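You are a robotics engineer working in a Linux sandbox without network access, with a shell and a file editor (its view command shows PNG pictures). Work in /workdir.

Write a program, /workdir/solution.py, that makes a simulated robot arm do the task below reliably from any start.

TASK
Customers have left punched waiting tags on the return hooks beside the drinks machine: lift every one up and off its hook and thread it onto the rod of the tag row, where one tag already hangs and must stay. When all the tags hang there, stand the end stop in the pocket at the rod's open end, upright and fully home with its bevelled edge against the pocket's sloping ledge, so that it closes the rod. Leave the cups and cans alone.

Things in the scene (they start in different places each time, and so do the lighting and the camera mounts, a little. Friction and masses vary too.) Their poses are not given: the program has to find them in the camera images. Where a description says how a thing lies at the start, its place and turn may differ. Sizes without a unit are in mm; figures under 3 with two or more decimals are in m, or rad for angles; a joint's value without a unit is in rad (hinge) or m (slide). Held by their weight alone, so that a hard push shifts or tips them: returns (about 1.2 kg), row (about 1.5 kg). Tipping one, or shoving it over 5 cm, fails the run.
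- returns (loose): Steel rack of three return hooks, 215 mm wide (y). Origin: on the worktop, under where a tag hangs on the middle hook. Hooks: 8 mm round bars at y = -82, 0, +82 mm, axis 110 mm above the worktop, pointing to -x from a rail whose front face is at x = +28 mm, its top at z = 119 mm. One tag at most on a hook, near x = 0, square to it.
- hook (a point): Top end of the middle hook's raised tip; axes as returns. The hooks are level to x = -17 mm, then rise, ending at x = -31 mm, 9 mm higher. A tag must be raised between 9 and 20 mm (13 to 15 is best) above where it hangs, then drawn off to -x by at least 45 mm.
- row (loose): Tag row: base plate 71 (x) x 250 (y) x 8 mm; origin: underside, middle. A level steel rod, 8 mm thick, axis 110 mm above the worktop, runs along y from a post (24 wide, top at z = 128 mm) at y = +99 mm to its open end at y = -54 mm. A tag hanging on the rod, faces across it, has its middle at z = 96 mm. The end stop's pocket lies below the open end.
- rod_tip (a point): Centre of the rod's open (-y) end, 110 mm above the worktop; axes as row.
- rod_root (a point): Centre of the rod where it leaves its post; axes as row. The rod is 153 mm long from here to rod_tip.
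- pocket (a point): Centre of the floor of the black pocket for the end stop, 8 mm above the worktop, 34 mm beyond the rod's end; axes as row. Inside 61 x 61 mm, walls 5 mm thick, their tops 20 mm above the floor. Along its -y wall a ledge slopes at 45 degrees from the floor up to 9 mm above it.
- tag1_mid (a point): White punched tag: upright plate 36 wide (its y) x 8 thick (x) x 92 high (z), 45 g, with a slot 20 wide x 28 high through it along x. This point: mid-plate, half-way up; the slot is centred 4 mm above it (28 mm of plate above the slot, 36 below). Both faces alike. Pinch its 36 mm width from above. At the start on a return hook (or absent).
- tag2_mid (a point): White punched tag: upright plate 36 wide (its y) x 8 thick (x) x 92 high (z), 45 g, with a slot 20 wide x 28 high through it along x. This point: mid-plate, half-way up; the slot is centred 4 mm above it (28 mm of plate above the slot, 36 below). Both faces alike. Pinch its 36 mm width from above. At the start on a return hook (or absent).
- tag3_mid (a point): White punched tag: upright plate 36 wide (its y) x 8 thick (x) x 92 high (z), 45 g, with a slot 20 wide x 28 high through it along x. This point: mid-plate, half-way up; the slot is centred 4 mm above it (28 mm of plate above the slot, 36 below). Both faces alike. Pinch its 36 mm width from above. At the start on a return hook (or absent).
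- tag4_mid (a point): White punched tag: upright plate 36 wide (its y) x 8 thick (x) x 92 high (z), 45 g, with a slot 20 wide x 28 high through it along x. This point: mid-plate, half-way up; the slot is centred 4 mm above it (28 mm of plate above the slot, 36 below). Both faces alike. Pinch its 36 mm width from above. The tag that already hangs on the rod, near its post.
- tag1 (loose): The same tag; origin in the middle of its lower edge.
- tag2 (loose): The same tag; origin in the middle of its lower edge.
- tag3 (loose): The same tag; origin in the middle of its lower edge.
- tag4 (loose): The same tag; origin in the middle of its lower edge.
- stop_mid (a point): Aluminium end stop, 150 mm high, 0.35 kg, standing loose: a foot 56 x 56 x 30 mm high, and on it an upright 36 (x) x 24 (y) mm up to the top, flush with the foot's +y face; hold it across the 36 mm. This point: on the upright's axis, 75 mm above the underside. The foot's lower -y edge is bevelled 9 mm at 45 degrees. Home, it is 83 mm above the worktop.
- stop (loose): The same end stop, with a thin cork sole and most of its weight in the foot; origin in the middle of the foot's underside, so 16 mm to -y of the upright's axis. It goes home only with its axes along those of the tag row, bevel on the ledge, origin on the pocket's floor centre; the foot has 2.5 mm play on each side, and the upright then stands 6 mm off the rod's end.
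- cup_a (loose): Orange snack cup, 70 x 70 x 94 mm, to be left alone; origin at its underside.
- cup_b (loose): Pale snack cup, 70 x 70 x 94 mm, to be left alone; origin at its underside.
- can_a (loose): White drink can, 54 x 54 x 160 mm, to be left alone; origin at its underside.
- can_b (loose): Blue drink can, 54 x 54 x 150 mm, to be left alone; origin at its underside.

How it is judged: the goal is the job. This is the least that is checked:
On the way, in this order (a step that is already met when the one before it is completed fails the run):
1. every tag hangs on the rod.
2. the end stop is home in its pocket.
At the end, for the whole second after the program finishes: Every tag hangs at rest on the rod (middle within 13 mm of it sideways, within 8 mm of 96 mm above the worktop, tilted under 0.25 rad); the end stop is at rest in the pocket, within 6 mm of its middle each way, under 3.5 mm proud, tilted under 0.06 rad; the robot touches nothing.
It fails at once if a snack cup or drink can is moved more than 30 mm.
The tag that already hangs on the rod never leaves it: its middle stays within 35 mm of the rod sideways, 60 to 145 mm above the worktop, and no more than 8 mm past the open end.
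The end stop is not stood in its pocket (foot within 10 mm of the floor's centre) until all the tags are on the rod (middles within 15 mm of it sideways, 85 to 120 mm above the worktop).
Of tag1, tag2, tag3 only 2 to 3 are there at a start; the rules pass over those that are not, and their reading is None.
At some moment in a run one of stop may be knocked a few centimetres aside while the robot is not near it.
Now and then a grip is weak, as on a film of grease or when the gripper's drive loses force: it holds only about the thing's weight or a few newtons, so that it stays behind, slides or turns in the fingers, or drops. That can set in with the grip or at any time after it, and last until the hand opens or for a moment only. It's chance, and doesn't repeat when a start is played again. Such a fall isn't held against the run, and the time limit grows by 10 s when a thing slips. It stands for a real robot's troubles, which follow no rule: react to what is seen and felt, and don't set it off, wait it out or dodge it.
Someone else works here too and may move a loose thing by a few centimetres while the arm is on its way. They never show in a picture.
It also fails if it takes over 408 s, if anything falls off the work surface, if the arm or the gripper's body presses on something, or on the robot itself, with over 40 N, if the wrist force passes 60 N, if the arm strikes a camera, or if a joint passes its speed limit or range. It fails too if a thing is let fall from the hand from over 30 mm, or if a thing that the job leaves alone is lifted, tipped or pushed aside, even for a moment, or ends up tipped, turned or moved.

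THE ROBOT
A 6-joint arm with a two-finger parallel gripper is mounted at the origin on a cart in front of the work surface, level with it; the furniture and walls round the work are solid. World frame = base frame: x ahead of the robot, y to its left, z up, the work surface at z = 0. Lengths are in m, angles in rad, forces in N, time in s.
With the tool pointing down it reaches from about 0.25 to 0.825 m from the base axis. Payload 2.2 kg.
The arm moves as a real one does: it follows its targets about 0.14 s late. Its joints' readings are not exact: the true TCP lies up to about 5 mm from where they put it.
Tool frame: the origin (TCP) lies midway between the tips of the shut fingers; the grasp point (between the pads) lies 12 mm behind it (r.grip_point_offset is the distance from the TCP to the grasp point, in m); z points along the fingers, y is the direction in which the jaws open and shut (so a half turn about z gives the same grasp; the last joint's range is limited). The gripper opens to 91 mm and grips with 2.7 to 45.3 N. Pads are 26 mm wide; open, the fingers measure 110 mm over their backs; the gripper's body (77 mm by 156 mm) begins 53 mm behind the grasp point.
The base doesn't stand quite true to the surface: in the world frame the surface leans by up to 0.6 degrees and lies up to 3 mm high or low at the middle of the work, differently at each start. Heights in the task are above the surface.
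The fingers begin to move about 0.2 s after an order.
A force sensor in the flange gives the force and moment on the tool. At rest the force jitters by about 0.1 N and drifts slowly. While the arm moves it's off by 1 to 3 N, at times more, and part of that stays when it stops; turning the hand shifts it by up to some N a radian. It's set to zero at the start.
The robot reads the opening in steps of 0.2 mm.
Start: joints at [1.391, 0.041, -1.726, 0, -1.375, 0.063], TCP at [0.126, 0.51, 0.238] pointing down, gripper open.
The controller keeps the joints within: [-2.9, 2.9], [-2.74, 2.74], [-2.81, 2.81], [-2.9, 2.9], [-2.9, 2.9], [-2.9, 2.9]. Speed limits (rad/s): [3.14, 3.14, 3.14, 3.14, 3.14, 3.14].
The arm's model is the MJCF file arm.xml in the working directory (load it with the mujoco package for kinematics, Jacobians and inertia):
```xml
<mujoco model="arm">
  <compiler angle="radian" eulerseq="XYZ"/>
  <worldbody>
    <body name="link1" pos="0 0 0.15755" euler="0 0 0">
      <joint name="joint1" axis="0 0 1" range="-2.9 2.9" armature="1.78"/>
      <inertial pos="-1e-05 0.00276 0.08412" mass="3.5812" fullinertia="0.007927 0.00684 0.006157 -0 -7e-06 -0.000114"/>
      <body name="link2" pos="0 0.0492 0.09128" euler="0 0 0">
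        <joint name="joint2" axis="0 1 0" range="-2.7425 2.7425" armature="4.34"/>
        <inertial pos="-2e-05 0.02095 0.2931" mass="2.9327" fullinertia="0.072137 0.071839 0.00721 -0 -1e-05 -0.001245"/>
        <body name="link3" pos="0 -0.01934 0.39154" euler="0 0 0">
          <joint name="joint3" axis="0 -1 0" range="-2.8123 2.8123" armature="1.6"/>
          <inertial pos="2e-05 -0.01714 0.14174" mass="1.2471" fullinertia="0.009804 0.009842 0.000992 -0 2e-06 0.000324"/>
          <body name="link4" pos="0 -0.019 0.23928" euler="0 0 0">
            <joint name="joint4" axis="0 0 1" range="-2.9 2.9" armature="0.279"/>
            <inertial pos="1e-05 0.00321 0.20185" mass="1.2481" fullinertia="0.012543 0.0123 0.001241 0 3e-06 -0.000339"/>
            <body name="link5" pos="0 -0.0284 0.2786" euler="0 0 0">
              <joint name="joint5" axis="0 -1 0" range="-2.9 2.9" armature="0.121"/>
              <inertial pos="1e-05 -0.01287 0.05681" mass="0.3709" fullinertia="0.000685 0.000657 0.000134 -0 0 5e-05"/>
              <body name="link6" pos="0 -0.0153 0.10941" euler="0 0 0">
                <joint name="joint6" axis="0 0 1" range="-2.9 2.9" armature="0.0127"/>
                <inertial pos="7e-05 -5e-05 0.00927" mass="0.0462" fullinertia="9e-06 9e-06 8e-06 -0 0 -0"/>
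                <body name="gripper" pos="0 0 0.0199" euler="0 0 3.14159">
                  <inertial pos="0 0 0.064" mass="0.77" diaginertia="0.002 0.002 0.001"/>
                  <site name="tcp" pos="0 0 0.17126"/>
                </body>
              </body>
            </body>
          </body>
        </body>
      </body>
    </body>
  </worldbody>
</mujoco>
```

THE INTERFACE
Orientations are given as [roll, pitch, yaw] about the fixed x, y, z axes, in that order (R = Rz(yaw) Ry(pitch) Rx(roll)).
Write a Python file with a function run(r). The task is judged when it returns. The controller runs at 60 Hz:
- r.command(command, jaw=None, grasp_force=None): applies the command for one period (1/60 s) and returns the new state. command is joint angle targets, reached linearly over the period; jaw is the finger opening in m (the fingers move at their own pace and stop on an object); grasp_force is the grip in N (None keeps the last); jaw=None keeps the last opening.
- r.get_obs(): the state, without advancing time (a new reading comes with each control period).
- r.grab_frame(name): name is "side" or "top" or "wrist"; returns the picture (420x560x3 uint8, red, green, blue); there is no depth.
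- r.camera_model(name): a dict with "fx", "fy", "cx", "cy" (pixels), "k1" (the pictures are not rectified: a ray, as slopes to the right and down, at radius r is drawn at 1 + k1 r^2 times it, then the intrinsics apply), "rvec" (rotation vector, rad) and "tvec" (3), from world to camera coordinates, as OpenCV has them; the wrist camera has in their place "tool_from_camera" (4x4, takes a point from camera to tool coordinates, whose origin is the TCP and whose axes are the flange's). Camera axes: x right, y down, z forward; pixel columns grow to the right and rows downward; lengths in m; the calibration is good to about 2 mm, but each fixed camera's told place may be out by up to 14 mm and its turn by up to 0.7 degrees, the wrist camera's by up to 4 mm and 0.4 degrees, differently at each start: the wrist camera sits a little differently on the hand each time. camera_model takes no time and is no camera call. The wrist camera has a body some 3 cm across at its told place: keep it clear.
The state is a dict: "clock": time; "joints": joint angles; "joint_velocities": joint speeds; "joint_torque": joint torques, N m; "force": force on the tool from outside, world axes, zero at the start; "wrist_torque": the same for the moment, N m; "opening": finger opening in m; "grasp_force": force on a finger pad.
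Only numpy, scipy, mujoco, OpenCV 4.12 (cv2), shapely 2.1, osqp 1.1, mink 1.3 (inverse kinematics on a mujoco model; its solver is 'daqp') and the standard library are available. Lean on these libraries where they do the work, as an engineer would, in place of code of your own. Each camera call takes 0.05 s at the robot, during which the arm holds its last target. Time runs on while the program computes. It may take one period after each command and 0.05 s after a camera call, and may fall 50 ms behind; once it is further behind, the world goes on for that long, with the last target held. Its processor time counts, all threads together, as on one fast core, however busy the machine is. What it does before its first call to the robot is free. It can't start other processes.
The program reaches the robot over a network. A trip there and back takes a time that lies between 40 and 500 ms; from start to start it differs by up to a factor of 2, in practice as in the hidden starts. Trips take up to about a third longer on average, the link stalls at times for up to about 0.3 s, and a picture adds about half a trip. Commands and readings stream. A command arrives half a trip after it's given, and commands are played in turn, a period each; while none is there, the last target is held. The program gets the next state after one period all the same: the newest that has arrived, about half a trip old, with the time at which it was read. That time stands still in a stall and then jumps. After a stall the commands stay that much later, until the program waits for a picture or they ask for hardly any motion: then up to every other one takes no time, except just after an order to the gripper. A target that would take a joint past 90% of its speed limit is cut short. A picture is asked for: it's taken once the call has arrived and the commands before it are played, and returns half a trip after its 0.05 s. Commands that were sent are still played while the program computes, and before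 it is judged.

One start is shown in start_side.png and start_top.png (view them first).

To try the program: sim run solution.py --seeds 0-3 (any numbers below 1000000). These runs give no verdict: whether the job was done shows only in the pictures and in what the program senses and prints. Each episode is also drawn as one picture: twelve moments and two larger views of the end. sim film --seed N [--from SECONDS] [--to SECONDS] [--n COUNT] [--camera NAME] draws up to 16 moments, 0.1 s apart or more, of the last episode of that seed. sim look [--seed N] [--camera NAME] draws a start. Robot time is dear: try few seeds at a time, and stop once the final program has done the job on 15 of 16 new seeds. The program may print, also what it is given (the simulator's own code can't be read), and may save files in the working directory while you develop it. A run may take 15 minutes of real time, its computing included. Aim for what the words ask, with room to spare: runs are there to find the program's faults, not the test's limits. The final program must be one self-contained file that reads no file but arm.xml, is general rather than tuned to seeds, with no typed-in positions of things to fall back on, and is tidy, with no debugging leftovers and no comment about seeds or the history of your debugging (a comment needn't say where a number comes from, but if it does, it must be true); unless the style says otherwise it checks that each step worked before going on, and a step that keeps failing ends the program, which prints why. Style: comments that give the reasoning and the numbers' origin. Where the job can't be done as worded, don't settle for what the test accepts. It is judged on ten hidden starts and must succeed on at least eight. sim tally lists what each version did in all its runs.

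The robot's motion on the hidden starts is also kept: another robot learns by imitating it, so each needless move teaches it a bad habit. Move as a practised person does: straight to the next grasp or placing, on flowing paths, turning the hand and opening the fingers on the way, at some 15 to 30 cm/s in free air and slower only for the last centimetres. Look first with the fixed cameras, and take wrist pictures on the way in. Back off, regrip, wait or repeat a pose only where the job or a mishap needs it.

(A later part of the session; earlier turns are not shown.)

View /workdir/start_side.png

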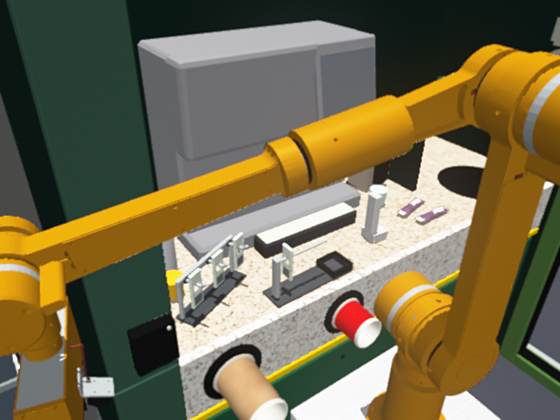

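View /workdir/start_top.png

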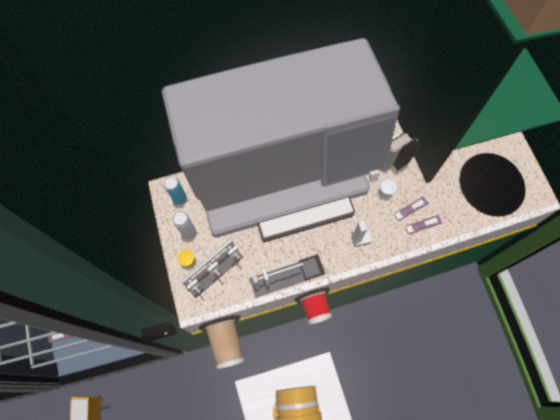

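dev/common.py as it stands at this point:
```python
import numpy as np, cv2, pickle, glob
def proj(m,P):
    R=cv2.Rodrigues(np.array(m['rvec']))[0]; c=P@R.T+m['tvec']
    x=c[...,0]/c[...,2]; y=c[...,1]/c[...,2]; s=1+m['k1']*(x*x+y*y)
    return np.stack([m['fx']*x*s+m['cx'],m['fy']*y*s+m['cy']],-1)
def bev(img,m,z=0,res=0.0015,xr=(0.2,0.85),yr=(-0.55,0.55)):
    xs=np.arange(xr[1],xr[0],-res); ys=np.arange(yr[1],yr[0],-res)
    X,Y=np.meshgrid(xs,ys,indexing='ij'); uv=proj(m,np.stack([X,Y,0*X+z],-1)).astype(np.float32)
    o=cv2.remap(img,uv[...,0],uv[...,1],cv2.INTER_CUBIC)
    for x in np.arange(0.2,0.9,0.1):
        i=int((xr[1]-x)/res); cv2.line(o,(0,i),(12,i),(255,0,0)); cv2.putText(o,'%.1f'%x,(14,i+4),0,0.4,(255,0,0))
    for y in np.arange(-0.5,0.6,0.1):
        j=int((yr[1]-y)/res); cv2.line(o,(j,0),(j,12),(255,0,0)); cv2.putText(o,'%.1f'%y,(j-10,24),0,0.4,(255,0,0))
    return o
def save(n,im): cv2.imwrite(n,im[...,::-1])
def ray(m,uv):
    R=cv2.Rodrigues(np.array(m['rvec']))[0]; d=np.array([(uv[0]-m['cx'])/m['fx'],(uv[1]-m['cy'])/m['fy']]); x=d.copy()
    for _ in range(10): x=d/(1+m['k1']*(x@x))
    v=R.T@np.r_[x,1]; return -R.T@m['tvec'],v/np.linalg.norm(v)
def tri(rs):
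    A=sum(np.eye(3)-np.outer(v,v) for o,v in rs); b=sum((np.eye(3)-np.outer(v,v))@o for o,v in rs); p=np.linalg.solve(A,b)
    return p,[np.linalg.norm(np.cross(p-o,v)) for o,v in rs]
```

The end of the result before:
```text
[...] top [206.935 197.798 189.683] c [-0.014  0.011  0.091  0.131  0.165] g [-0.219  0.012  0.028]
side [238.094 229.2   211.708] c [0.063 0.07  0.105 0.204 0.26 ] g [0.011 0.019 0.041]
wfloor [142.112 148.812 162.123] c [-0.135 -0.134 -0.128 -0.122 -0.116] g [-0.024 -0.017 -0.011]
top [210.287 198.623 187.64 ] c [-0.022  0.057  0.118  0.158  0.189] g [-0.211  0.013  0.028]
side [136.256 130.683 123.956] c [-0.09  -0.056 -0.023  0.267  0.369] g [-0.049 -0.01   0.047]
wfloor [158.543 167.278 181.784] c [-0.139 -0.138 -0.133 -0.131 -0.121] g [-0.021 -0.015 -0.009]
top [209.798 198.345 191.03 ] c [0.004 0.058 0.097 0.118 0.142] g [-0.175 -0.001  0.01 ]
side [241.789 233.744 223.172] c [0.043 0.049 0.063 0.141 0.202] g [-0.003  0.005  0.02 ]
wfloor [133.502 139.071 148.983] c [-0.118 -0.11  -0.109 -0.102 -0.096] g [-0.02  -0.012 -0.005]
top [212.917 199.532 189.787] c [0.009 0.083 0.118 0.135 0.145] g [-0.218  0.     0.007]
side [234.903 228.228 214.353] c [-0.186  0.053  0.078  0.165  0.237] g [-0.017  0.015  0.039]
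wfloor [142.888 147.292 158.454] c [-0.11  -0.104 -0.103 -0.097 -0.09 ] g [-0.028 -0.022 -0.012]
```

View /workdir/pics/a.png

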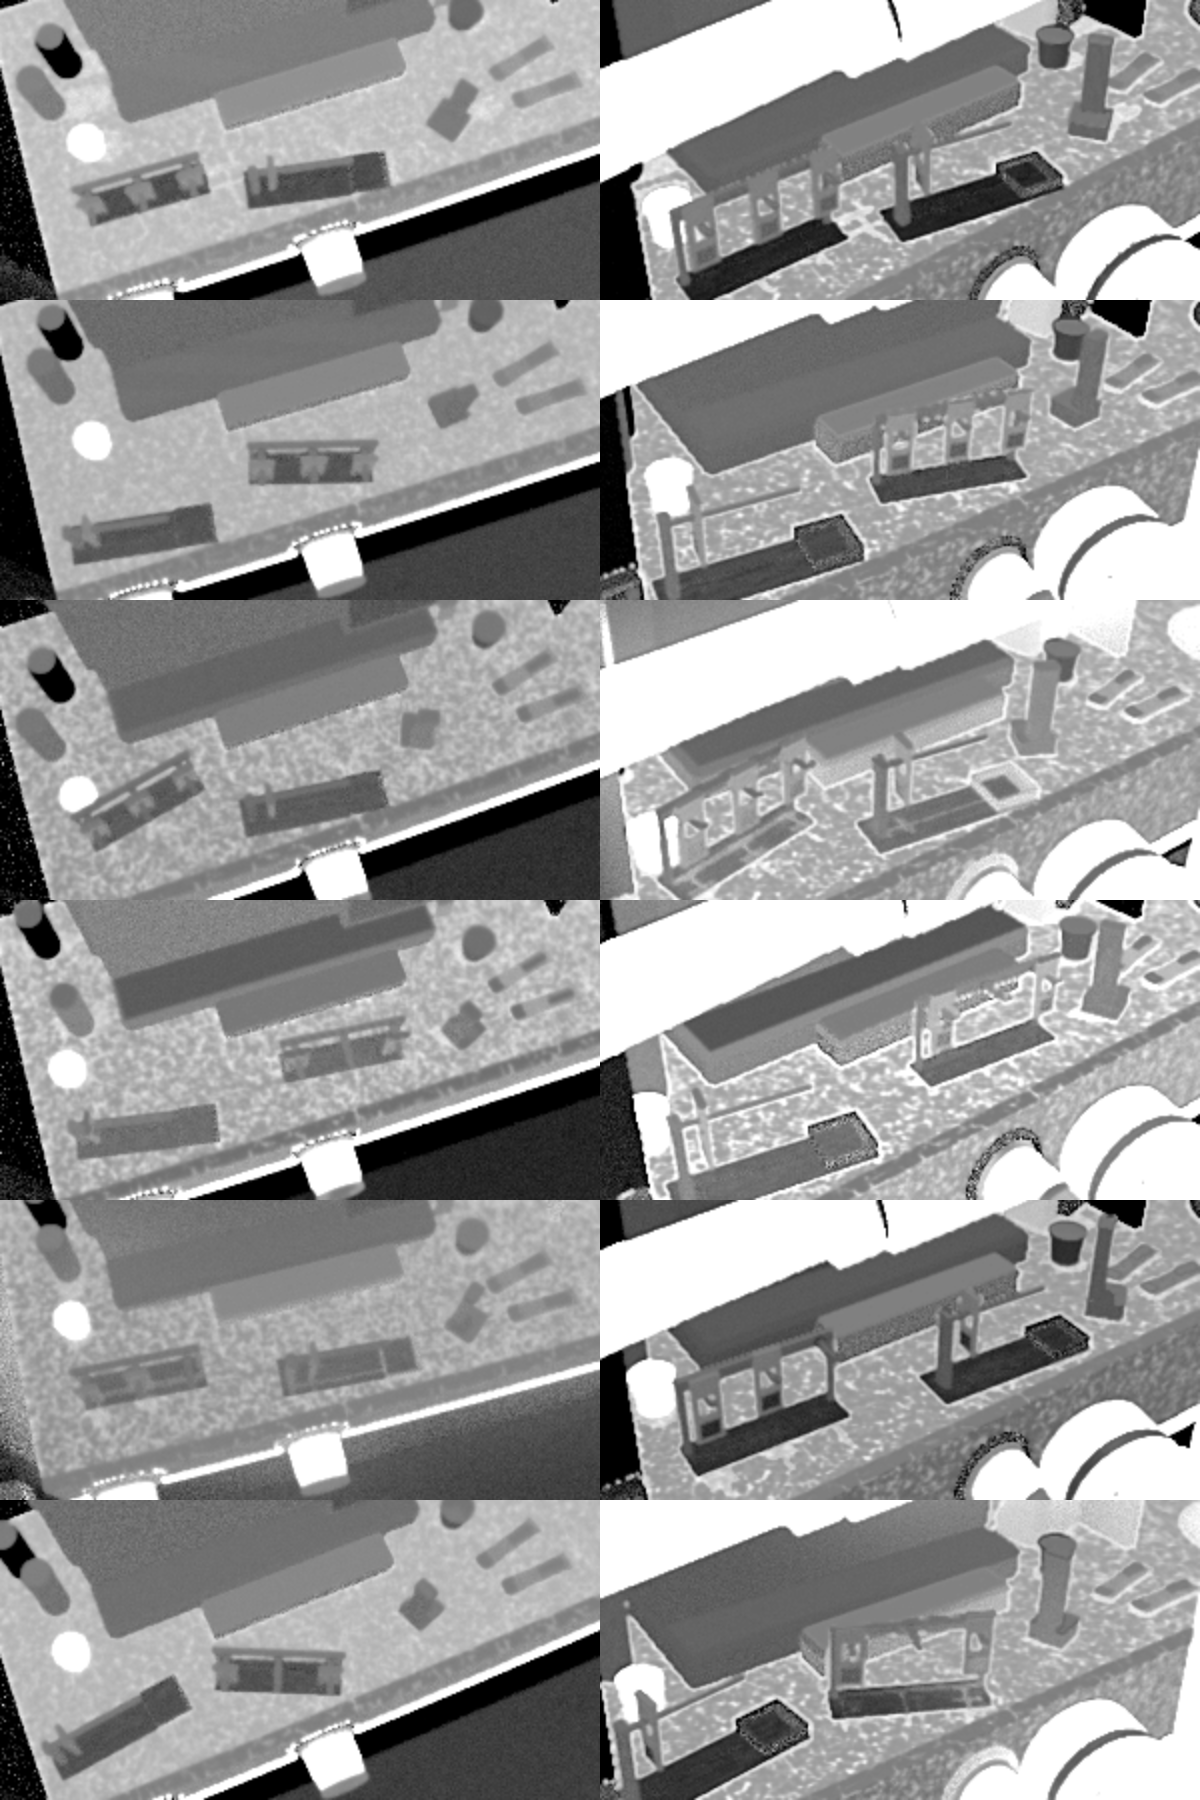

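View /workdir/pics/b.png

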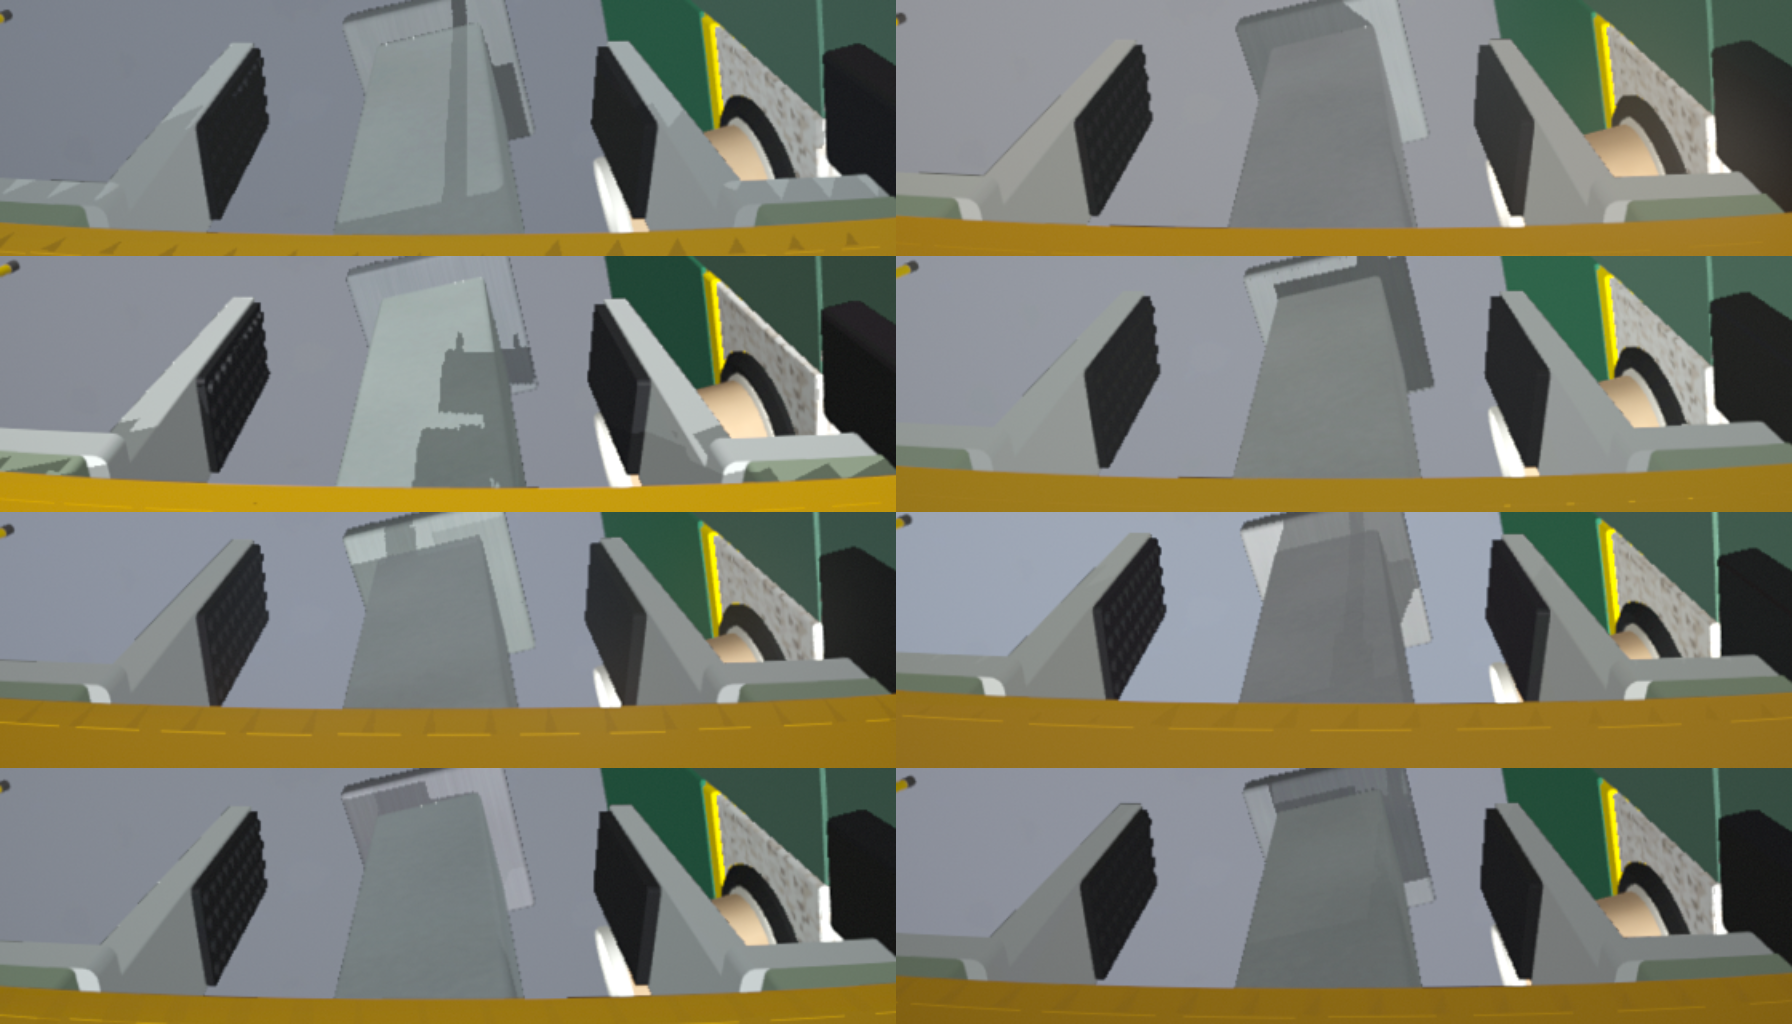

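```bash
cd /workdir/dev; cat > v4.py <<'E'
from common import *
np.set_printoptions(precision=1,suppress=True,linewidth=200)
D=[pickle.load(open('/workdir/data/s%d.pkl'%s,'rb')) for s in range(8)]
o=pickle.load(open('../data/p1.pkl','rb'))[0]
g=lambda im:(255*(im/255.)**0.55).astype(np.uint8)
z=lambda im,x,y,w,h,s:cv2.resize(g(im)[y:y+h,x:x+w],None,fx=s,fy=s,interpolation=cv2.INTER_CUBIC)
save('../pics/a.png',np.vstack([np.hstack([z(D[2]['wrist'],50,245,130,140,6),z(D[2]['wrist'],345,245,130,140,6)]),np.hstack([z(o[6]['img'],140,245,260,140,6)])]))
m=D[0]['wrist_m'];T=m['tool_from_camera']
def bp(uv,y):
    d=np.array([(uv[0]-m['cx'])/m['fx'],(uv[1]-m['cy'])/m['fy']]); x=d.copy()
    for _ in range(10): x=d/(1+m['k1']*(x@x))
    v=T[:3,:3]@np.r_[x,1]; return (T[:3,3]+v*(y-T[1,3])/v[1])*1000
for d in D:
    y=d['wrist'].astype(float).mean(2); out=[]
    for x0,x1,s in((100,180,-1),(350,420,1)):
        k=(y[245:375,x0:x1]<75).astype(np.uint8); k=cv2.morphologyEx(k,cv2.MORPH_OPEN,np.ones((3,3)))
        n,lab,st,_=cv2.connectedComponentsWithStats(k); l=lab[70,(135 if s<0 else 385)-x0]
        c=max(cv2.findContours((lab==l).astype(np.uint8),0,1)[0],key=len); P=cv2.approxPolyDP(c,2,True)[:,0]+[x0,245]
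        print(s,[(tuple(map(int,p)),bp(p,s*.0456)[[0,2]]) for p in P] if len(P)<8 else None)
E
python v4.py
```

View /workdir/pics/a.png

```text
-1 [((161, 260), array([11. , -4.7])), ((155, 263), array([ 13.1, -12.4])), ((123, 307), array([ 12.9, -46.3])), ((132, 366), array([-10.3, -46.6])), ((138, 365), array([-13.8, -41.8])), ((167, 307), array([-12.9,  -3.4])), ((164, 266), array([ 6.7, -1.6]))]
1 [((374, 259), array([12.5, -6.8])), ((369, 307), array([-11.5,  -5.5])), ((395, 365), array([-10.6, -45.3])), ((402, 365), array([ -5.6, -51.5])), ((410, 308), array([ 16. , -51.7])), ((380, 260), array([ 15.9, -15.5]))]
-1 [((153, 258), array([ 16.1, -14. ])), ((145, 263), array([ 18., -23.])), ((112, 304), array([ 18.1, -53.2])), ((122, 364), array([ -4.1, -53.3])), ((129, 360), array([ -6.7, -48. ])), ((159, 305), array([ -6. , -13.2]))]
1 [((365, 259), array([5.7, 8.4])), ((362, 309), array([-19.9,   6.6])), ((384, 363), array([-19.1, -33.8])), ((391, 363), array([-13.1, -41.2])), ((398, 306), array([ 10.4, -41.2])), ((371, 259), array([10.4, -2. ]))]
-1 None
1 [((372, 260), array([10.7, -3.8])), ((367, 308), array([-14. ,  -2.3])), ((391, 364), array([-13.4, -41.3])), ((399, 365), array([ -7.7, -48.9])), ((405, 306), array([ 14.2, -47.5])), ((378, 261), array([ 14.3, -12.9]))]
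-1 [((157, 255), array([15.2, -9. ])), ((118, 302), array([ 16.4, -49.1])), ((127, 361), array([ -5.8, -49.6])), ((134, 359), array([ -9.3, -44.2])), ((164, 303), array([-8.8, -6.8])), ((161, 262), array([10.2, -5. ]))]
1 [((373, 255), array([13.4, -4.7])), ((368, 306), array([-12.1,  -3.7])), ((393, 360), array([-10.5, -42.8])), ((400, 361), array([ -5.7, -49.3])), ((407, 300), array([ 16.9, -48.5])), ((378, 255), array([ 16.6, -12.2]))]
-1 [((160, 250), array([15.7, -4.7])), ((157, 250), array([17.2, -8.4])), ((123, 293), array([ 17.2, -44.8])), ((131, 350), array([ -4.6, -45.4])), ((140, 347), array([ -8.9, -37.8])), ((167, 297), array([-8.6, -1.9])), ((164, 257), array([10.5, -0.4]))]
1 [((369, 250), array([12.7,  2.5])), ((366, 298), array([-10.6,   0.9])), ((389, 350), array([-10.3, -37.5])), ((396, 350), array([ -5. , -44.4])), ((403, 293), array([ 17.2, -44.4])), ((377, 252), array([ 17.2, -10.4]))]
-1 [((161, 246), array([16.8, -2.9])), ((157, 247), array([18.4, -8. ])), ((123, 290), array([ 18.1, -44.5])), ((131, 346), array([ -3.3, -44.9])), ((139, 346), array([ -8. , -38.5])), ((168, 292), array([-7.2,  0.2])), ((165, 253), array([11.6,  1.5]))]
1 [((373, 248), array([16.3, -3.8])), ((369, 297), array([-7.3, -4. ])), ((392, 347), array([ -6.9, -40.2])), ((401, 347), array([ -0.7, -48.5])), ((408, 291), array([ 20.1, -48.4])), ((381, 250), array([ 20.3, -15.7]))]
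-1 [((160, 257), array([12.8, -5.6])), ((154, 259), array([ 15.2, -13. ])), ((120, 304), array([ 15., -48.])), ((129, 365), array([ -8.2, -48.6])), ((136, 363), array([-11.8, -43.1])), ((166, 304), array([-10.8,  -4.3]))]
1 [((375, 257), array([14., -8.])), ((371, 307), array([-9.6, -8.6])), ((397, 364), array([ -8.8, -47. ])), ((404, 364), array([ -4., -53.])), ((412, 304), array([ 18.1, -52.8])), ((382, 258), array([ 17.9, -18. ]))]
-1 [((156, 256), array([ 15.3, -10.3])), ((148, 260), array([ 17.7, -19.6])), ((115, 302), array([ 17.6, -51.1])), ((125, 361), array([ -4.7, -50.9])), ((131, 360), array([ -7.8, -46.6])), ((162, 303), array([-7.3, -9.3])), ((159, 262), array([11.3, -7.5]))]
1 [((370, 255), array([11.3,  0.2])), ((365, 304), array([-14.3,   1.8])), ((389, 360), array([-13.7, -38.8])), ((396, 361), array([ -8.6, -45.7])), ((403, 301), array([ 14.7, -45.2])), ((376, 257), array([14.6, -9.5]))]
```

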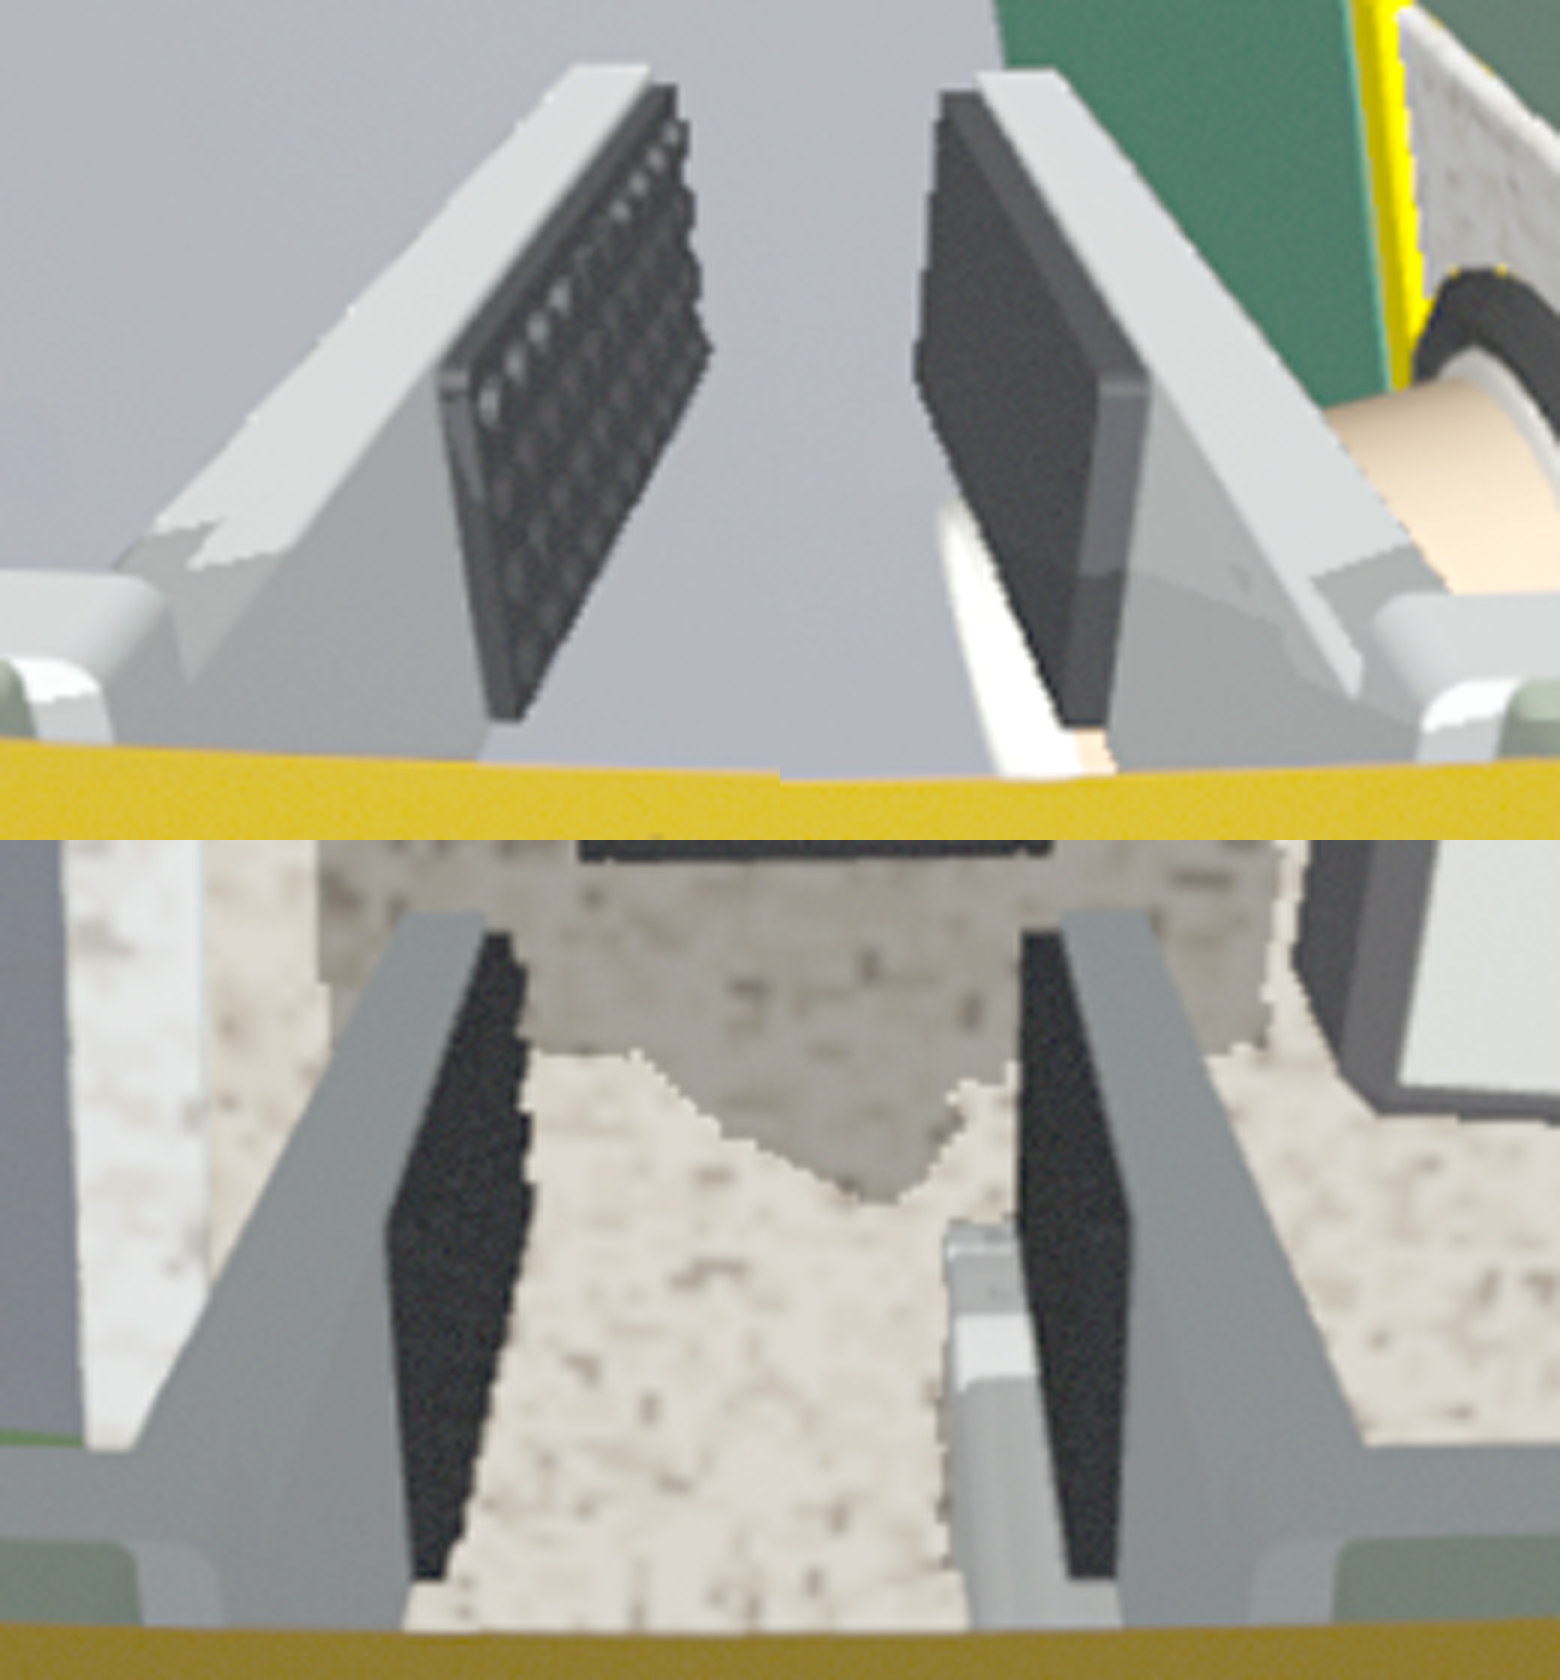

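```bash
cd /workdir/dev; cat > p_head.py <<'E'
"""Move the waiting tags from the return hooks to the tag row, then close the rod with the stop.

The fixed cameras say roughly where the rack, the row and the stop are. Every grasp and every
placing is then aimed by one wrist picture, taken on the way in, in which the outline of a box
model of the thing is fitted to the picture's edges. What is held is measured in the same picture
as its target, so the errors of the joint readings and of the camera's mount largely cancel.

Lengths are in metres and angles in radians. Poses are 4x4 matrices.
"""
from collections import deque, namedtuple
from itertools import product

import cv2
import mujoco
import numpy as np
from scipy.interpolate import BSpline
from scipy.ndimage import maximum_filter
from scipy.spatial.transform import Rotation, Slerp

MM = 0.001
cv2.setNumThreads(1)  # all threads' time is counted, so more of them gain nothing


class Failure(Exception):
    """A step that cannot be done, or keeps failing."""


# ---------------------------------------------------------------------------------------------
# Poses
# ---------------------------------------------------------------------------------------------

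def pose(xyz=(0, 0, 0), turn=(0, 0, 0)):
    """The pose with a given origin and rotation vector."""
    T = np.eye(4)
    T[:3, :3] = cv2.Rodrigues(np.asarray(turn, float))[0]
    T[:3, 3] = xyz
    return T


def shift(x=0.0, y=0.0, z=0.0):
    return pose((x, y, z))


def about_x(angle):
    return pose(turn=(angle, 0, 0))


def about_y(angle):
    return pose(turn=(0, angle, 0))


def about_z(angle):
    return pose(turn=(0, 0, angle))


def inv(T):
    return np.linalg.inv(T)


def apply(T, points):
    return np.asarray(points) @ T[:3, :3].T + T[:3, 3]


def yaw_of(T):
    return np.arctan2(T[1, 0], T[0, 0])


def angle_between(A, B):
    return np.arccos(np.clip((np.trace(A[:3, :3].T @ B[:3, :3]) - 1) / 2, -1, 1))


def unit(v):
    return v / (np.linalg.norm(v, axis=-1, keepdims=True) + 1e-12)


E
cat > p_shapes.py <<'E'
# ---------------------------------------------------------------------------------------------
# What the things look like. Sizes here are in mm. Those the task does not give (the rack's
# plate and legs, the post's depth, the tag's label, the rounding of edges, the fingers) were
# measured in wrist pictures.
# ---------------------------------------------------------------------------------------------

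BLACK, DARK, METAL, WHITE, BACKGROUND = range(5)  # tones: they tell an edge's sign
Box = namedtuple("Box", "frame half radius tone")


def box(x, y, z, tone, radius=0.0):
    """A box with rounded edges, from its extents along x, y and z."""
    extents = np.sort(np.array([x, y, z], float)) * MM
    return Box(pose(extents.mean(1)), np.diff(extents)[:, 0] / 2, radius * MM, tone)


def bar(start, end, radius):
    """A round steel bar with domed ends, from the centres of the domes."""
    start, end = np.array(start) * MM, np.array(end) * MM
    length = np.linalg.norm(end - start)
    frame = pose((start + end) / 2, Rotation.align_vectors(end - start, [1, 0, 0])[0].as_rotvec())
    return Box(frame, np.array([length / 2, 0, 0]) + radius * MM, radius * MM, METAL)


class Shape:
    """A rigid set of boxes, with points along all their edges from which outlines are picked."""

    def __init__(self, boxes, spacing):
        self.frames = np.array([b.frame for b in boxes])
        self.halves = np.array([b.half for b in boxes])
        self.radii = np.array([b.radius for b in boxes])
        self.tones = np.array([b.tone for b in boxes])
        rows = []
        for index, b in enumerate(boxes):
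            core, axes = b.half - b.radius, b.frame[:3, :3].T
            for i, sj, sk in product(range(3), (-1, 1), (-1, 1)):
                j, k = (i + 1) % 3, (i + 2) % 3
                count = max(1, round(2 * core[i] / (spacing * MM)))
                middle = b.frame[:3, 3] + sj * core[j] * axes[j] + sk * core[k] * axes[k]
                for t in (2 * np.arange(count) + 1) / count - 1:
                    rows.append([*(middle + t * core[i] * axes[i]), *axes[i],
                                 *(sj * axes[j]), *(sk * axes[k]), index])
        rows = np.array(rows)
        self.points, self.along, self.face_a, self.face_b = np.split(rows[:, :12], 4, axis=1)
        self.owner = rows[:, 12].astype(int)


RACK = Shape([
    box((-22, 44), (-107.5, 107.5), (0, 6), DARK, 1),
    box((28, 40), (-107.5, 107.5), (101, 119), METAL, 4),
    *(bar((34, y, 8), (34, y, 104), 6) for y in (-101, 101)),
    *(bar((26, y, 110), (-17, y, 110), 4) for y in (-82, 0, 82)),
    *(bar((-17, y, 110), (-31, y, 119), 4) for y in (-82, 0, 82)),
], spacing=5)

ROW = Shape([
    box((-35.5, 35.5), (-125, 125), (0, 8), DARK, 1),
    box((-12, 12), (99, 115), (8, 128), METAL, 4),
    bar((0, 99, 110), (0, -50, 110), 4),
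    *(box((30.5 * s, 35.5 * s), (-123.5, -52.5), (8, 28), BLACK, 0.5) for s in (-1, 1)),
    *(box((-35.5, 35.5), (-88 + 30.5 * s, -88 + 35.5 * s), (8, 28), BLACK, 0.5) for s in (-1, 1)),
    box((-30.5, 30.5), (-118.5, -109.5), (8, 8.5), BLACK),  # where the ledge meets the floor
], spacing=5)

# A tag's frame is at the top of its slot, the point it hangs from.
TAG = Shape([
    box((-4, 4), (-18, 18), (0, 28), WHITE, 1.5),
    box((-4, 4), (-18, 18), (-64, -28), WHITE, 1.5),
    *(box((-4, 4), (10 * s, 18 * s), (-30, 2), WHITE, 1.5) for s in (-1, 1)),
    *(box((4 * s, 4.3 * s), (-13, 13), (-59, -35), DARK) for s in (-1, 1)),  # printed label
], spacing=3)

STOP = Shape([
    box((-28, 28), (-28, 28), (9, 30), METAL, 0.5),
    box((-28, 28), (-19, 28), (0, 9), METAL, 0.5),
    box((-18, 18), (4, 28), (30, 150), METAL, 3),
], spacing=4)

# One finger in tool axes, its gripping face at y = 0.
FINGER = Shape([
    box((-11.5, 11.5), (0, 3), (-42, -2), BLACK),
    box((-13, 13), (3, 10), (-70, 0), METAL),
], spacing=2)

Thing = namedtuple("Thing", "shape pose")


def fingers(tool, opening):
    return [Thing(FINGER, tool @ about_z(a) @ shift(y=opening / 2)) for a in (0, np.pi)]


E
cat > p_vision.py <<'E'
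# ---------------------------------------------------------------------------------------------
# Fitting outlines to pictures
# ---------------------------------------------------------------------------------------------

# Points of a thing's outline: in the world, in the picture, the outward normal in the picture,
# and what the edge should look like there.
Outline = namedtuple("Outline", "points pixels normals brighter on_background tone")


class View:
    """One picture with its camera, prepared for edge search."""

    def __init__(self, picture, model, camera, last_row=419):
        self.model, self.last_row = model, last_row
        self.set_camera(camera)
        rgb = cv2.GaussianBlur(picture.astype(np.float32), (0, 0), 0.6)
        # The worktop is warm and the things are grey, in light and in shadow alike, so the
        # red/blue ratio shows them where brightness does not. The worktop's speckles are warmer
        # still, and an opening removes them.
        warmth = cv2.log((rgb[..., 0] + 8) / (rgb[..., 2] + 8))
        warmth = cv2.morphologyEx(warmth, cv2.MORPH_OPEN, np.ones((3, 3)))
        self.planes = cv2.merge([cv2.transform(rgb, np.full((1, 3), 1 / 3)), warmth])
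        self._slopes = {}

    def set_camera(self, camera):
        self.camera, self.eye, self.from_world = camera, camera[:3, 3], inv(camera)

    def pixels_of(self, x, y, z):
        """Pixels of points in camera coordinates."""
        m = self.model
        z = np.maximum(z, 0.01)
        a, b = x / z, y / z
        gain = 1 + float(m["k1"]) * np.minimum(a * a + b * b, 1.5)  # the lens model folds beyond
        return (float(m["fx"]) * a * gain + float(m["cx"]),
                float(m["fy"]) * b * gain + float(m["cy"]))

    def project(self, points):
        return np.stack(self.pixels_of(*np.moveaxis(apply(self.from_world, points), -1, 0)), -1)

    def shows(self, pixels):
        u, v = pixels[..., 0], pixels[..., 1]
        return (u > 3) & (u < 556) & (v > 3) & (v < self.last_row - 3)

    def outline(self, thing, others=(), stride=1):
        """The thing's outline as this camera sees it, less what is hidden or has no contrast."""
        shape, T = thing
        eye = apply(inv(T), self.eye)
        sight = eye - shape.points
        facing = ((sight * shape.face_a).sum(1) > 0) != ((sight * shape.face_b).sum(1) > 0)
        pick = np.flatnonzero(facing)[::stride]
        out = unit(np.cross(shape.along[pick], sight[pick]))
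        out *= np.sign((out * (shape.face_a[pick] + shape.face_b[pick])).sum(1))[:, None]
        owner = shape.owner[pick]
        points = apply(T, shape.points[pick] + out * shape.radii[owner, None])
        along, out = shape.along[pick] @ T[:3, :3].T, out @ T[:3, :3].T

        # Follow the ray that passes a pixel outside each point to the first other box it meets.
        rays = points - self.eye
        rays += out * np.linalg.norm(rays, axis=1, keepdims=True) / self.model["fx"]
        everything = [thing, *others]
        frames = np.concatenate([t.pose @ t.shape.frames for t in everything])
        halves = np.concatenate([t.shape.halves - 0.2 * t.shape.radii[:, None] for t in everything])
        tones = np.concatenate([t.shape.tones for t in everything])
        enter, leave = 0.0, np.inf
        for axis in range(3):
            start = ((self.eye - frames[:, :3, 3]) * frames[:, :3, axis]).sum(1)
            rate = 1 / (rays @ frames[:, :3, axis].T + 1e-12)
            middle, span = -start * rate, halves[:, axis] * np.abs(rate)
            enter, leave = np.maximum(enter, middle - span), np.minimum(leave, middle + span)
        enter[enter > leave] = np.inf
        enter[np.arange(len(pick)), owner] = np.inf
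        depth = enter.min(1)
        tone = shape.tones[owner]
        behind = np.where(np.isfinite(depth), tones[enter.argmin(1)], BACKGROUND)

        pixels = self.project(points)
        tangents = unit(self.project(points + MM * along) - pixels)
        normals = tangents[:, ::-1] * (1, -1)
        normals *= np.sign((normals * (self.project(points + MM * out) - pixels)).sum(1))[:, None]
        keep = (depth > 0.985) & (behind != tone) & self.shows(pixels)
        brighter = np.where(np.minimum(tone, behind) <= DARK, np.sign(behind - tone), 0)
        fields = points, pixels, normals, brighter, behind == BACKGROUND, tone
        return Outline(*(field[keep] for field in fields))

    @staticmethod
    def edge_strength(outline, brightness_step, warmth_step):
        """How well outward steps (a row per outline point) suit the edge expected; 1 is clear."""
        sign = outline.brighter[:, None].astype(np.float32)
        # An edge of unknown sign counts for less: speckles and shadows make such edges too.
        bright = np.where(sign == 0, 0.6 * np.abs(brightness_step), sign * brightness_step)
        warm = np.where(outline.on_background[:, None], warmth_step, 0.6 * np.abs(warmth_step))
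        warm = warm * (outline.tone[:, None] > DARK)  # the ratio is noise on dark parts
        return np.hypot(np.maximum(bright, 0) / 0.25, np.maximum(warm, 0) / 0.06)

    def edges_near(self, outline, reach):
        """Offsets (pixels, outward) and weights of the edges that cross each point's normal."""
        offsets = np.arange(-reach - 1.5, reach + 1.6, 0.5)
        spots = outline.pixels[:, None] + offsets[:, None] * outline.normals[:, None]
        profile = cv2.remap(self.planes, spots.astype(np.float32), None, cv2.INTER_LINEAR,
                            borderMode=cv2.BORDER_REPLICATE)
        step = profile[:, 4:] - profile[:, :-4]
        # Scaled by the local peak rather than point by point, which would pull edges to the dark.
        peak = cv2.dilate(np.ascontiguousarray(profile[..., 0]), np.ones((1, 15)))[:, 2:-2]
        s = self.edge_strength(outline, step[..., 0] / (peak + 10), step[..., 1])
        before, here, after = s[:, :-2], s[:, 1:-1], s[:, 2:]
        is_peak = (here >= before) & (here > after) & (here > 0.25)
        vertex = 0.5 * (before - after) / np.minimum(before - 2 * here + after, -1e-6)
        return offsets[3:-3] + 0.5 * vertex * is_peak, np.minimum(here, 1) * is_peak

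    def slopes(self, blur):
        """Brightness and warmth gradients at a coarse scale, in units of an edge's full step."""
        if blur not in self._slopes:
            planes = cv2.GaussianBlur(self.planes, (0, 0), blur)
            peak = cv2.dilate(np.ascontiguousarray(planes[..., 0]), np.ones((5, 5))) + 10
            gain = blur * np.sqrt(2 * np.pi) / 2
            (bx, wx), (by, wy) = (cv2.split(cv2.Sobel(planes, -1, *d, ksize=1, scale=gain))
                                  for d in ((1, 0), (0, 1)))
            slopes = cv2.merge([bx / peak, by / peak, wx, wy])
            slopes[self.last_row:] = 0
            self._slopes[blur] = slopes
        return self._slopes[blur]

    def scan(self, thing, moves, blur, others=(), samples=70):
        """Coarse match (0 to 1) of the thing's outline after each of many translations."""
        outline = self.outline(thing, others, stride=max(1, len(thing.shape.points) // (6 * samples)) | 1)
        if len(outline.points) < 8:
            return np.zeros(len(moves))
        points = apply(self.from_world, outline.points).astype(np.float32)
        moves = (moves @ self.camera[:3, :3]).astype(np.float32)
        u, v = self.pixels_of(*(points[:, i, None] + moves[:, i] for i in range(3)))
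        bx, by, wx, wy = cv2.split(cv2.remap(self.slopes(blur), u, v, cv2.INTER_NEAREST))
        nx, ny = outline.normals.T.astype(np.float32)[..., None]
        across = self.edge_strength(outline, bx * nx + by * ny, wx * nx + wy * ny)
        # Edges that run the wrong way count against the match, so that clutter scores low.
        along = np.hypot((bx * ny - by * nx) / 0.25, (wx * ny - wy * nx) / 0.1)
        return np.minimum(across / (1 + along), 1).mean(0)

    def support(self, thing, others=()):
        """The share of the thing's outline that lies on edges, and how many points show."""
        outline = self.outline(thing, others)
        if len(outline.points) < 8:
            return 0.0, 0
        offsets, weights = self.edges_near(outline, 3)
        return (weights * np.exp(-0.5 * offsets ** 2)).max(1).mean(), len(outline.points)

    def refine(self, things, frame, sigma, others=(), reach=6):
        """The rigid motion that lays the things' outlines on the picture's edges.

        sigma says how far they may be off along and about the axes of frame. Each outline point
        is drawn to the edges near it, within a window that narrows as the fit settles.
        """
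        prior = np.diag(1 / np.square(sigma))
        total, motion = np.zeros(6), np.eye(4)
        for windows in (np.geomspace(reach / 1.5, 1.5, 5), (1.5, 1.2, 1.0), (1.0, 0.8, 0.8)):
            moved = [Thing(t.shape, motion @ t.pose) for t in things]
            parts = [self.outline(t, [*others, *moved[:i], *moved[i + 1:]])
                     for i, t in enumerate(moved)]
            outline = Outline(*map(np.concatenate, zip(*parts)))
            if len(outline.points) < 8:
                break
            offsets, weights = self.edges_near(outline, max(3, np.ceil(2 * windows[0])))
            axes, arms = frame[:3, :3].T, outline.points - (motion @ frame)[:3, 3]
            gradient = ((self.project(outline.points + 1e-5 * axes[:, None]) - outline.pixels)
                        * outline.normals).sum(2).T / 1e-5
            J = np.hstack([gradient, np.cross(arms @ axes.T, gradient)])
            step = np.zeros(6)
            for window in windows:
                pull = weights * np.exp(-0.5 * ((offsets - (J @ step)[:, None]) / window) ** 2)
                # Neighbouring points err together, so each is trusted to two windows only.
                trust = 1 / (pull.sum(1) + 0.2) / (2 * window) ** 2
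                step = np.linalg.solve(J.T @ (J * (pull.sum(1) * trust)[:, None]) + prior,
                                       J.T @ ((pull * offsets).sum(1) * trust) - prior @ total)
            total += step
            motion = frame @ pose(total[:3], total[3:]) @ inv(frame)
        return motion


def grid(*axes):
    return np.stack(np.meshgrid(*axes, indexing="ij"), -1).reshape(-1, len(axes))


def either_side(span, step):
    return step * np.arange(-round(span / step), round(span / step) + 1)


def fixed_view(picture, model):
    return View(picture, model, inv(pose(model["tvec"], model["rvec"])))


E
cat > build.sh <<'E'
#!/bin/bash
cd /workdir/dev; cat p_head.py p_shapes.py p_vision.py $(ls p_find.py p_arm.py p_job.py 2>/dev/null | awk '{print (/find/?1:/arm/?2:3), $0}' | sort | cut -d' ' -f2) > ../solution.py
E
chmod +x build.sh; ./build.sh
cat > viz.py <<'E'
import sys; sys.path.insert(0,'/workdir')
from solution import *
from common import save, pickle, glob
import time
np.set_printoptions(precision=2,suppress=True,linewidth=200)
def draw(img,v,things,s=3,extra=(),gam=0.7):
    o=cv2.resize((255*(img/255.)**gam).astype(np.uint8),None,fx=s,fy=s,interpolation=cv2.INTER_CUBIC)
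    cols=[(255,0,0),(0,200,0),(0,80,255),(255,0,255),(0,200,200),(255,128,0)]
    for i,t in enumerate(things):
        ol=v.outline(t,[*things[:i],*things[i+1:],*extra])
        for p in ol.pixels: cv2.circle(o,tuple(np.round(((p+.5)*s-.5)*4).astype(int)),int(s*1.7),cols[i%6],-1,cv2.LINE_AA,2)
    return o
def d6(T): return np.r_[T[:3,3]*1000,Rotation.from_matrix(T[:3,:3]).as_rotvec()*1000]
E
cat > t1.py <<'E'
from viz import *
D=[pickle.load(open('/workdir/data/s%d.pkl'%s,'rb')) for s in range(8)]
ims=[]
for d in D:
    m=d['wrist_m']; v=View(d['wrist'],m,m['tool_from_camera']); F=fingers(np.eye(4),.0912); t=time.time()
    mv=grid(*[either_side(.006,.001)]*3); sc=sum(v.scan(f,mv,1.5) for f in F); b=pose(mv[sc.argmax()])
    mo=v.refine([Thing(f.shape,b@f.pose) for f in F],b@m['tool_from_camera'],[.003]*3+[.004]*3)@b
    C=inv(mo)@m['tool_from_camera']; v.set_camera(C)
    print(d6(inv(m['tool_from_camera'])@C),d6(mo)[:3],[v.support(f) for f in F],time.time()-t)
    ims.append(draw(d['wrist'],v,F)[720:1140,240:1400])
save('../pics/a.png',np.vstack(ims[:4]))
E
python t1.py
```

View /workdir/pics/a.png

```text
[-1.75 -1.02  0.85  2.86  6.9   1.08] [-1.16  0.64 -1.35] [(np.float64(0.6795133883456629), 130), (np.float64(0.5002127873357395), 130)] 0.03114151954650879
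[ 2.32 -0.4   0.45  1.98  5.47 -0.78] [-0.54 -3.25 -0.74] [(np.float64(0.6674458254209519), 130), (np.float64(0.4838756496900879), 132)] 0.027971982955932617
[-0.81 -1.5  -0.87  1.25  4.09 -4.19] [-1.85 -0.02  0.3 ] [(np.float64(0.706290513749847), 130), (np.float64(0.5361435919801544), 132)] 0.022641658782958984
[-0.56  1.14  2.02  2.75  5.89 -1.65] [ 1.26 -0.46 -1.85] [(np.float64(0.6422684087182265), 132), (np.float64(0.4774895434112814), 132)] 0.02453446388244629
[-0.39  3.09 -2.66  3.13  5.14 -0.31] [ 1.74 -0.49  3.16] [(np.float64(0.5957821650448067), 140), (np.float64(0.5005407900836156), 140)] 0.026901721954345703
[-1.24  4.61 -0.87  2.67  4.03 -4.89] [3.79 0.43 1.93] [(np.float64(0.5915264803143758), 140), (np.float64(0.49133283668121613), 140)] 0.023227453231811523
[-1.44  0.57  2.96  3.    4.49 -1.39] [ 0.95  0.66 -2.92] [(np.float64(0.6833450906544207), 130), (np.float64(0.4983719420064361), 130)] 0.026006221771240234
[1.04 1.12 0.98 3.74 3.68 0.48] [ 0.79 -1.64 -0.93] [(np.float64(0.6530629902795414), 132), (np.float64(0.5157644052625283), 132)] 0.02432990074157715
```

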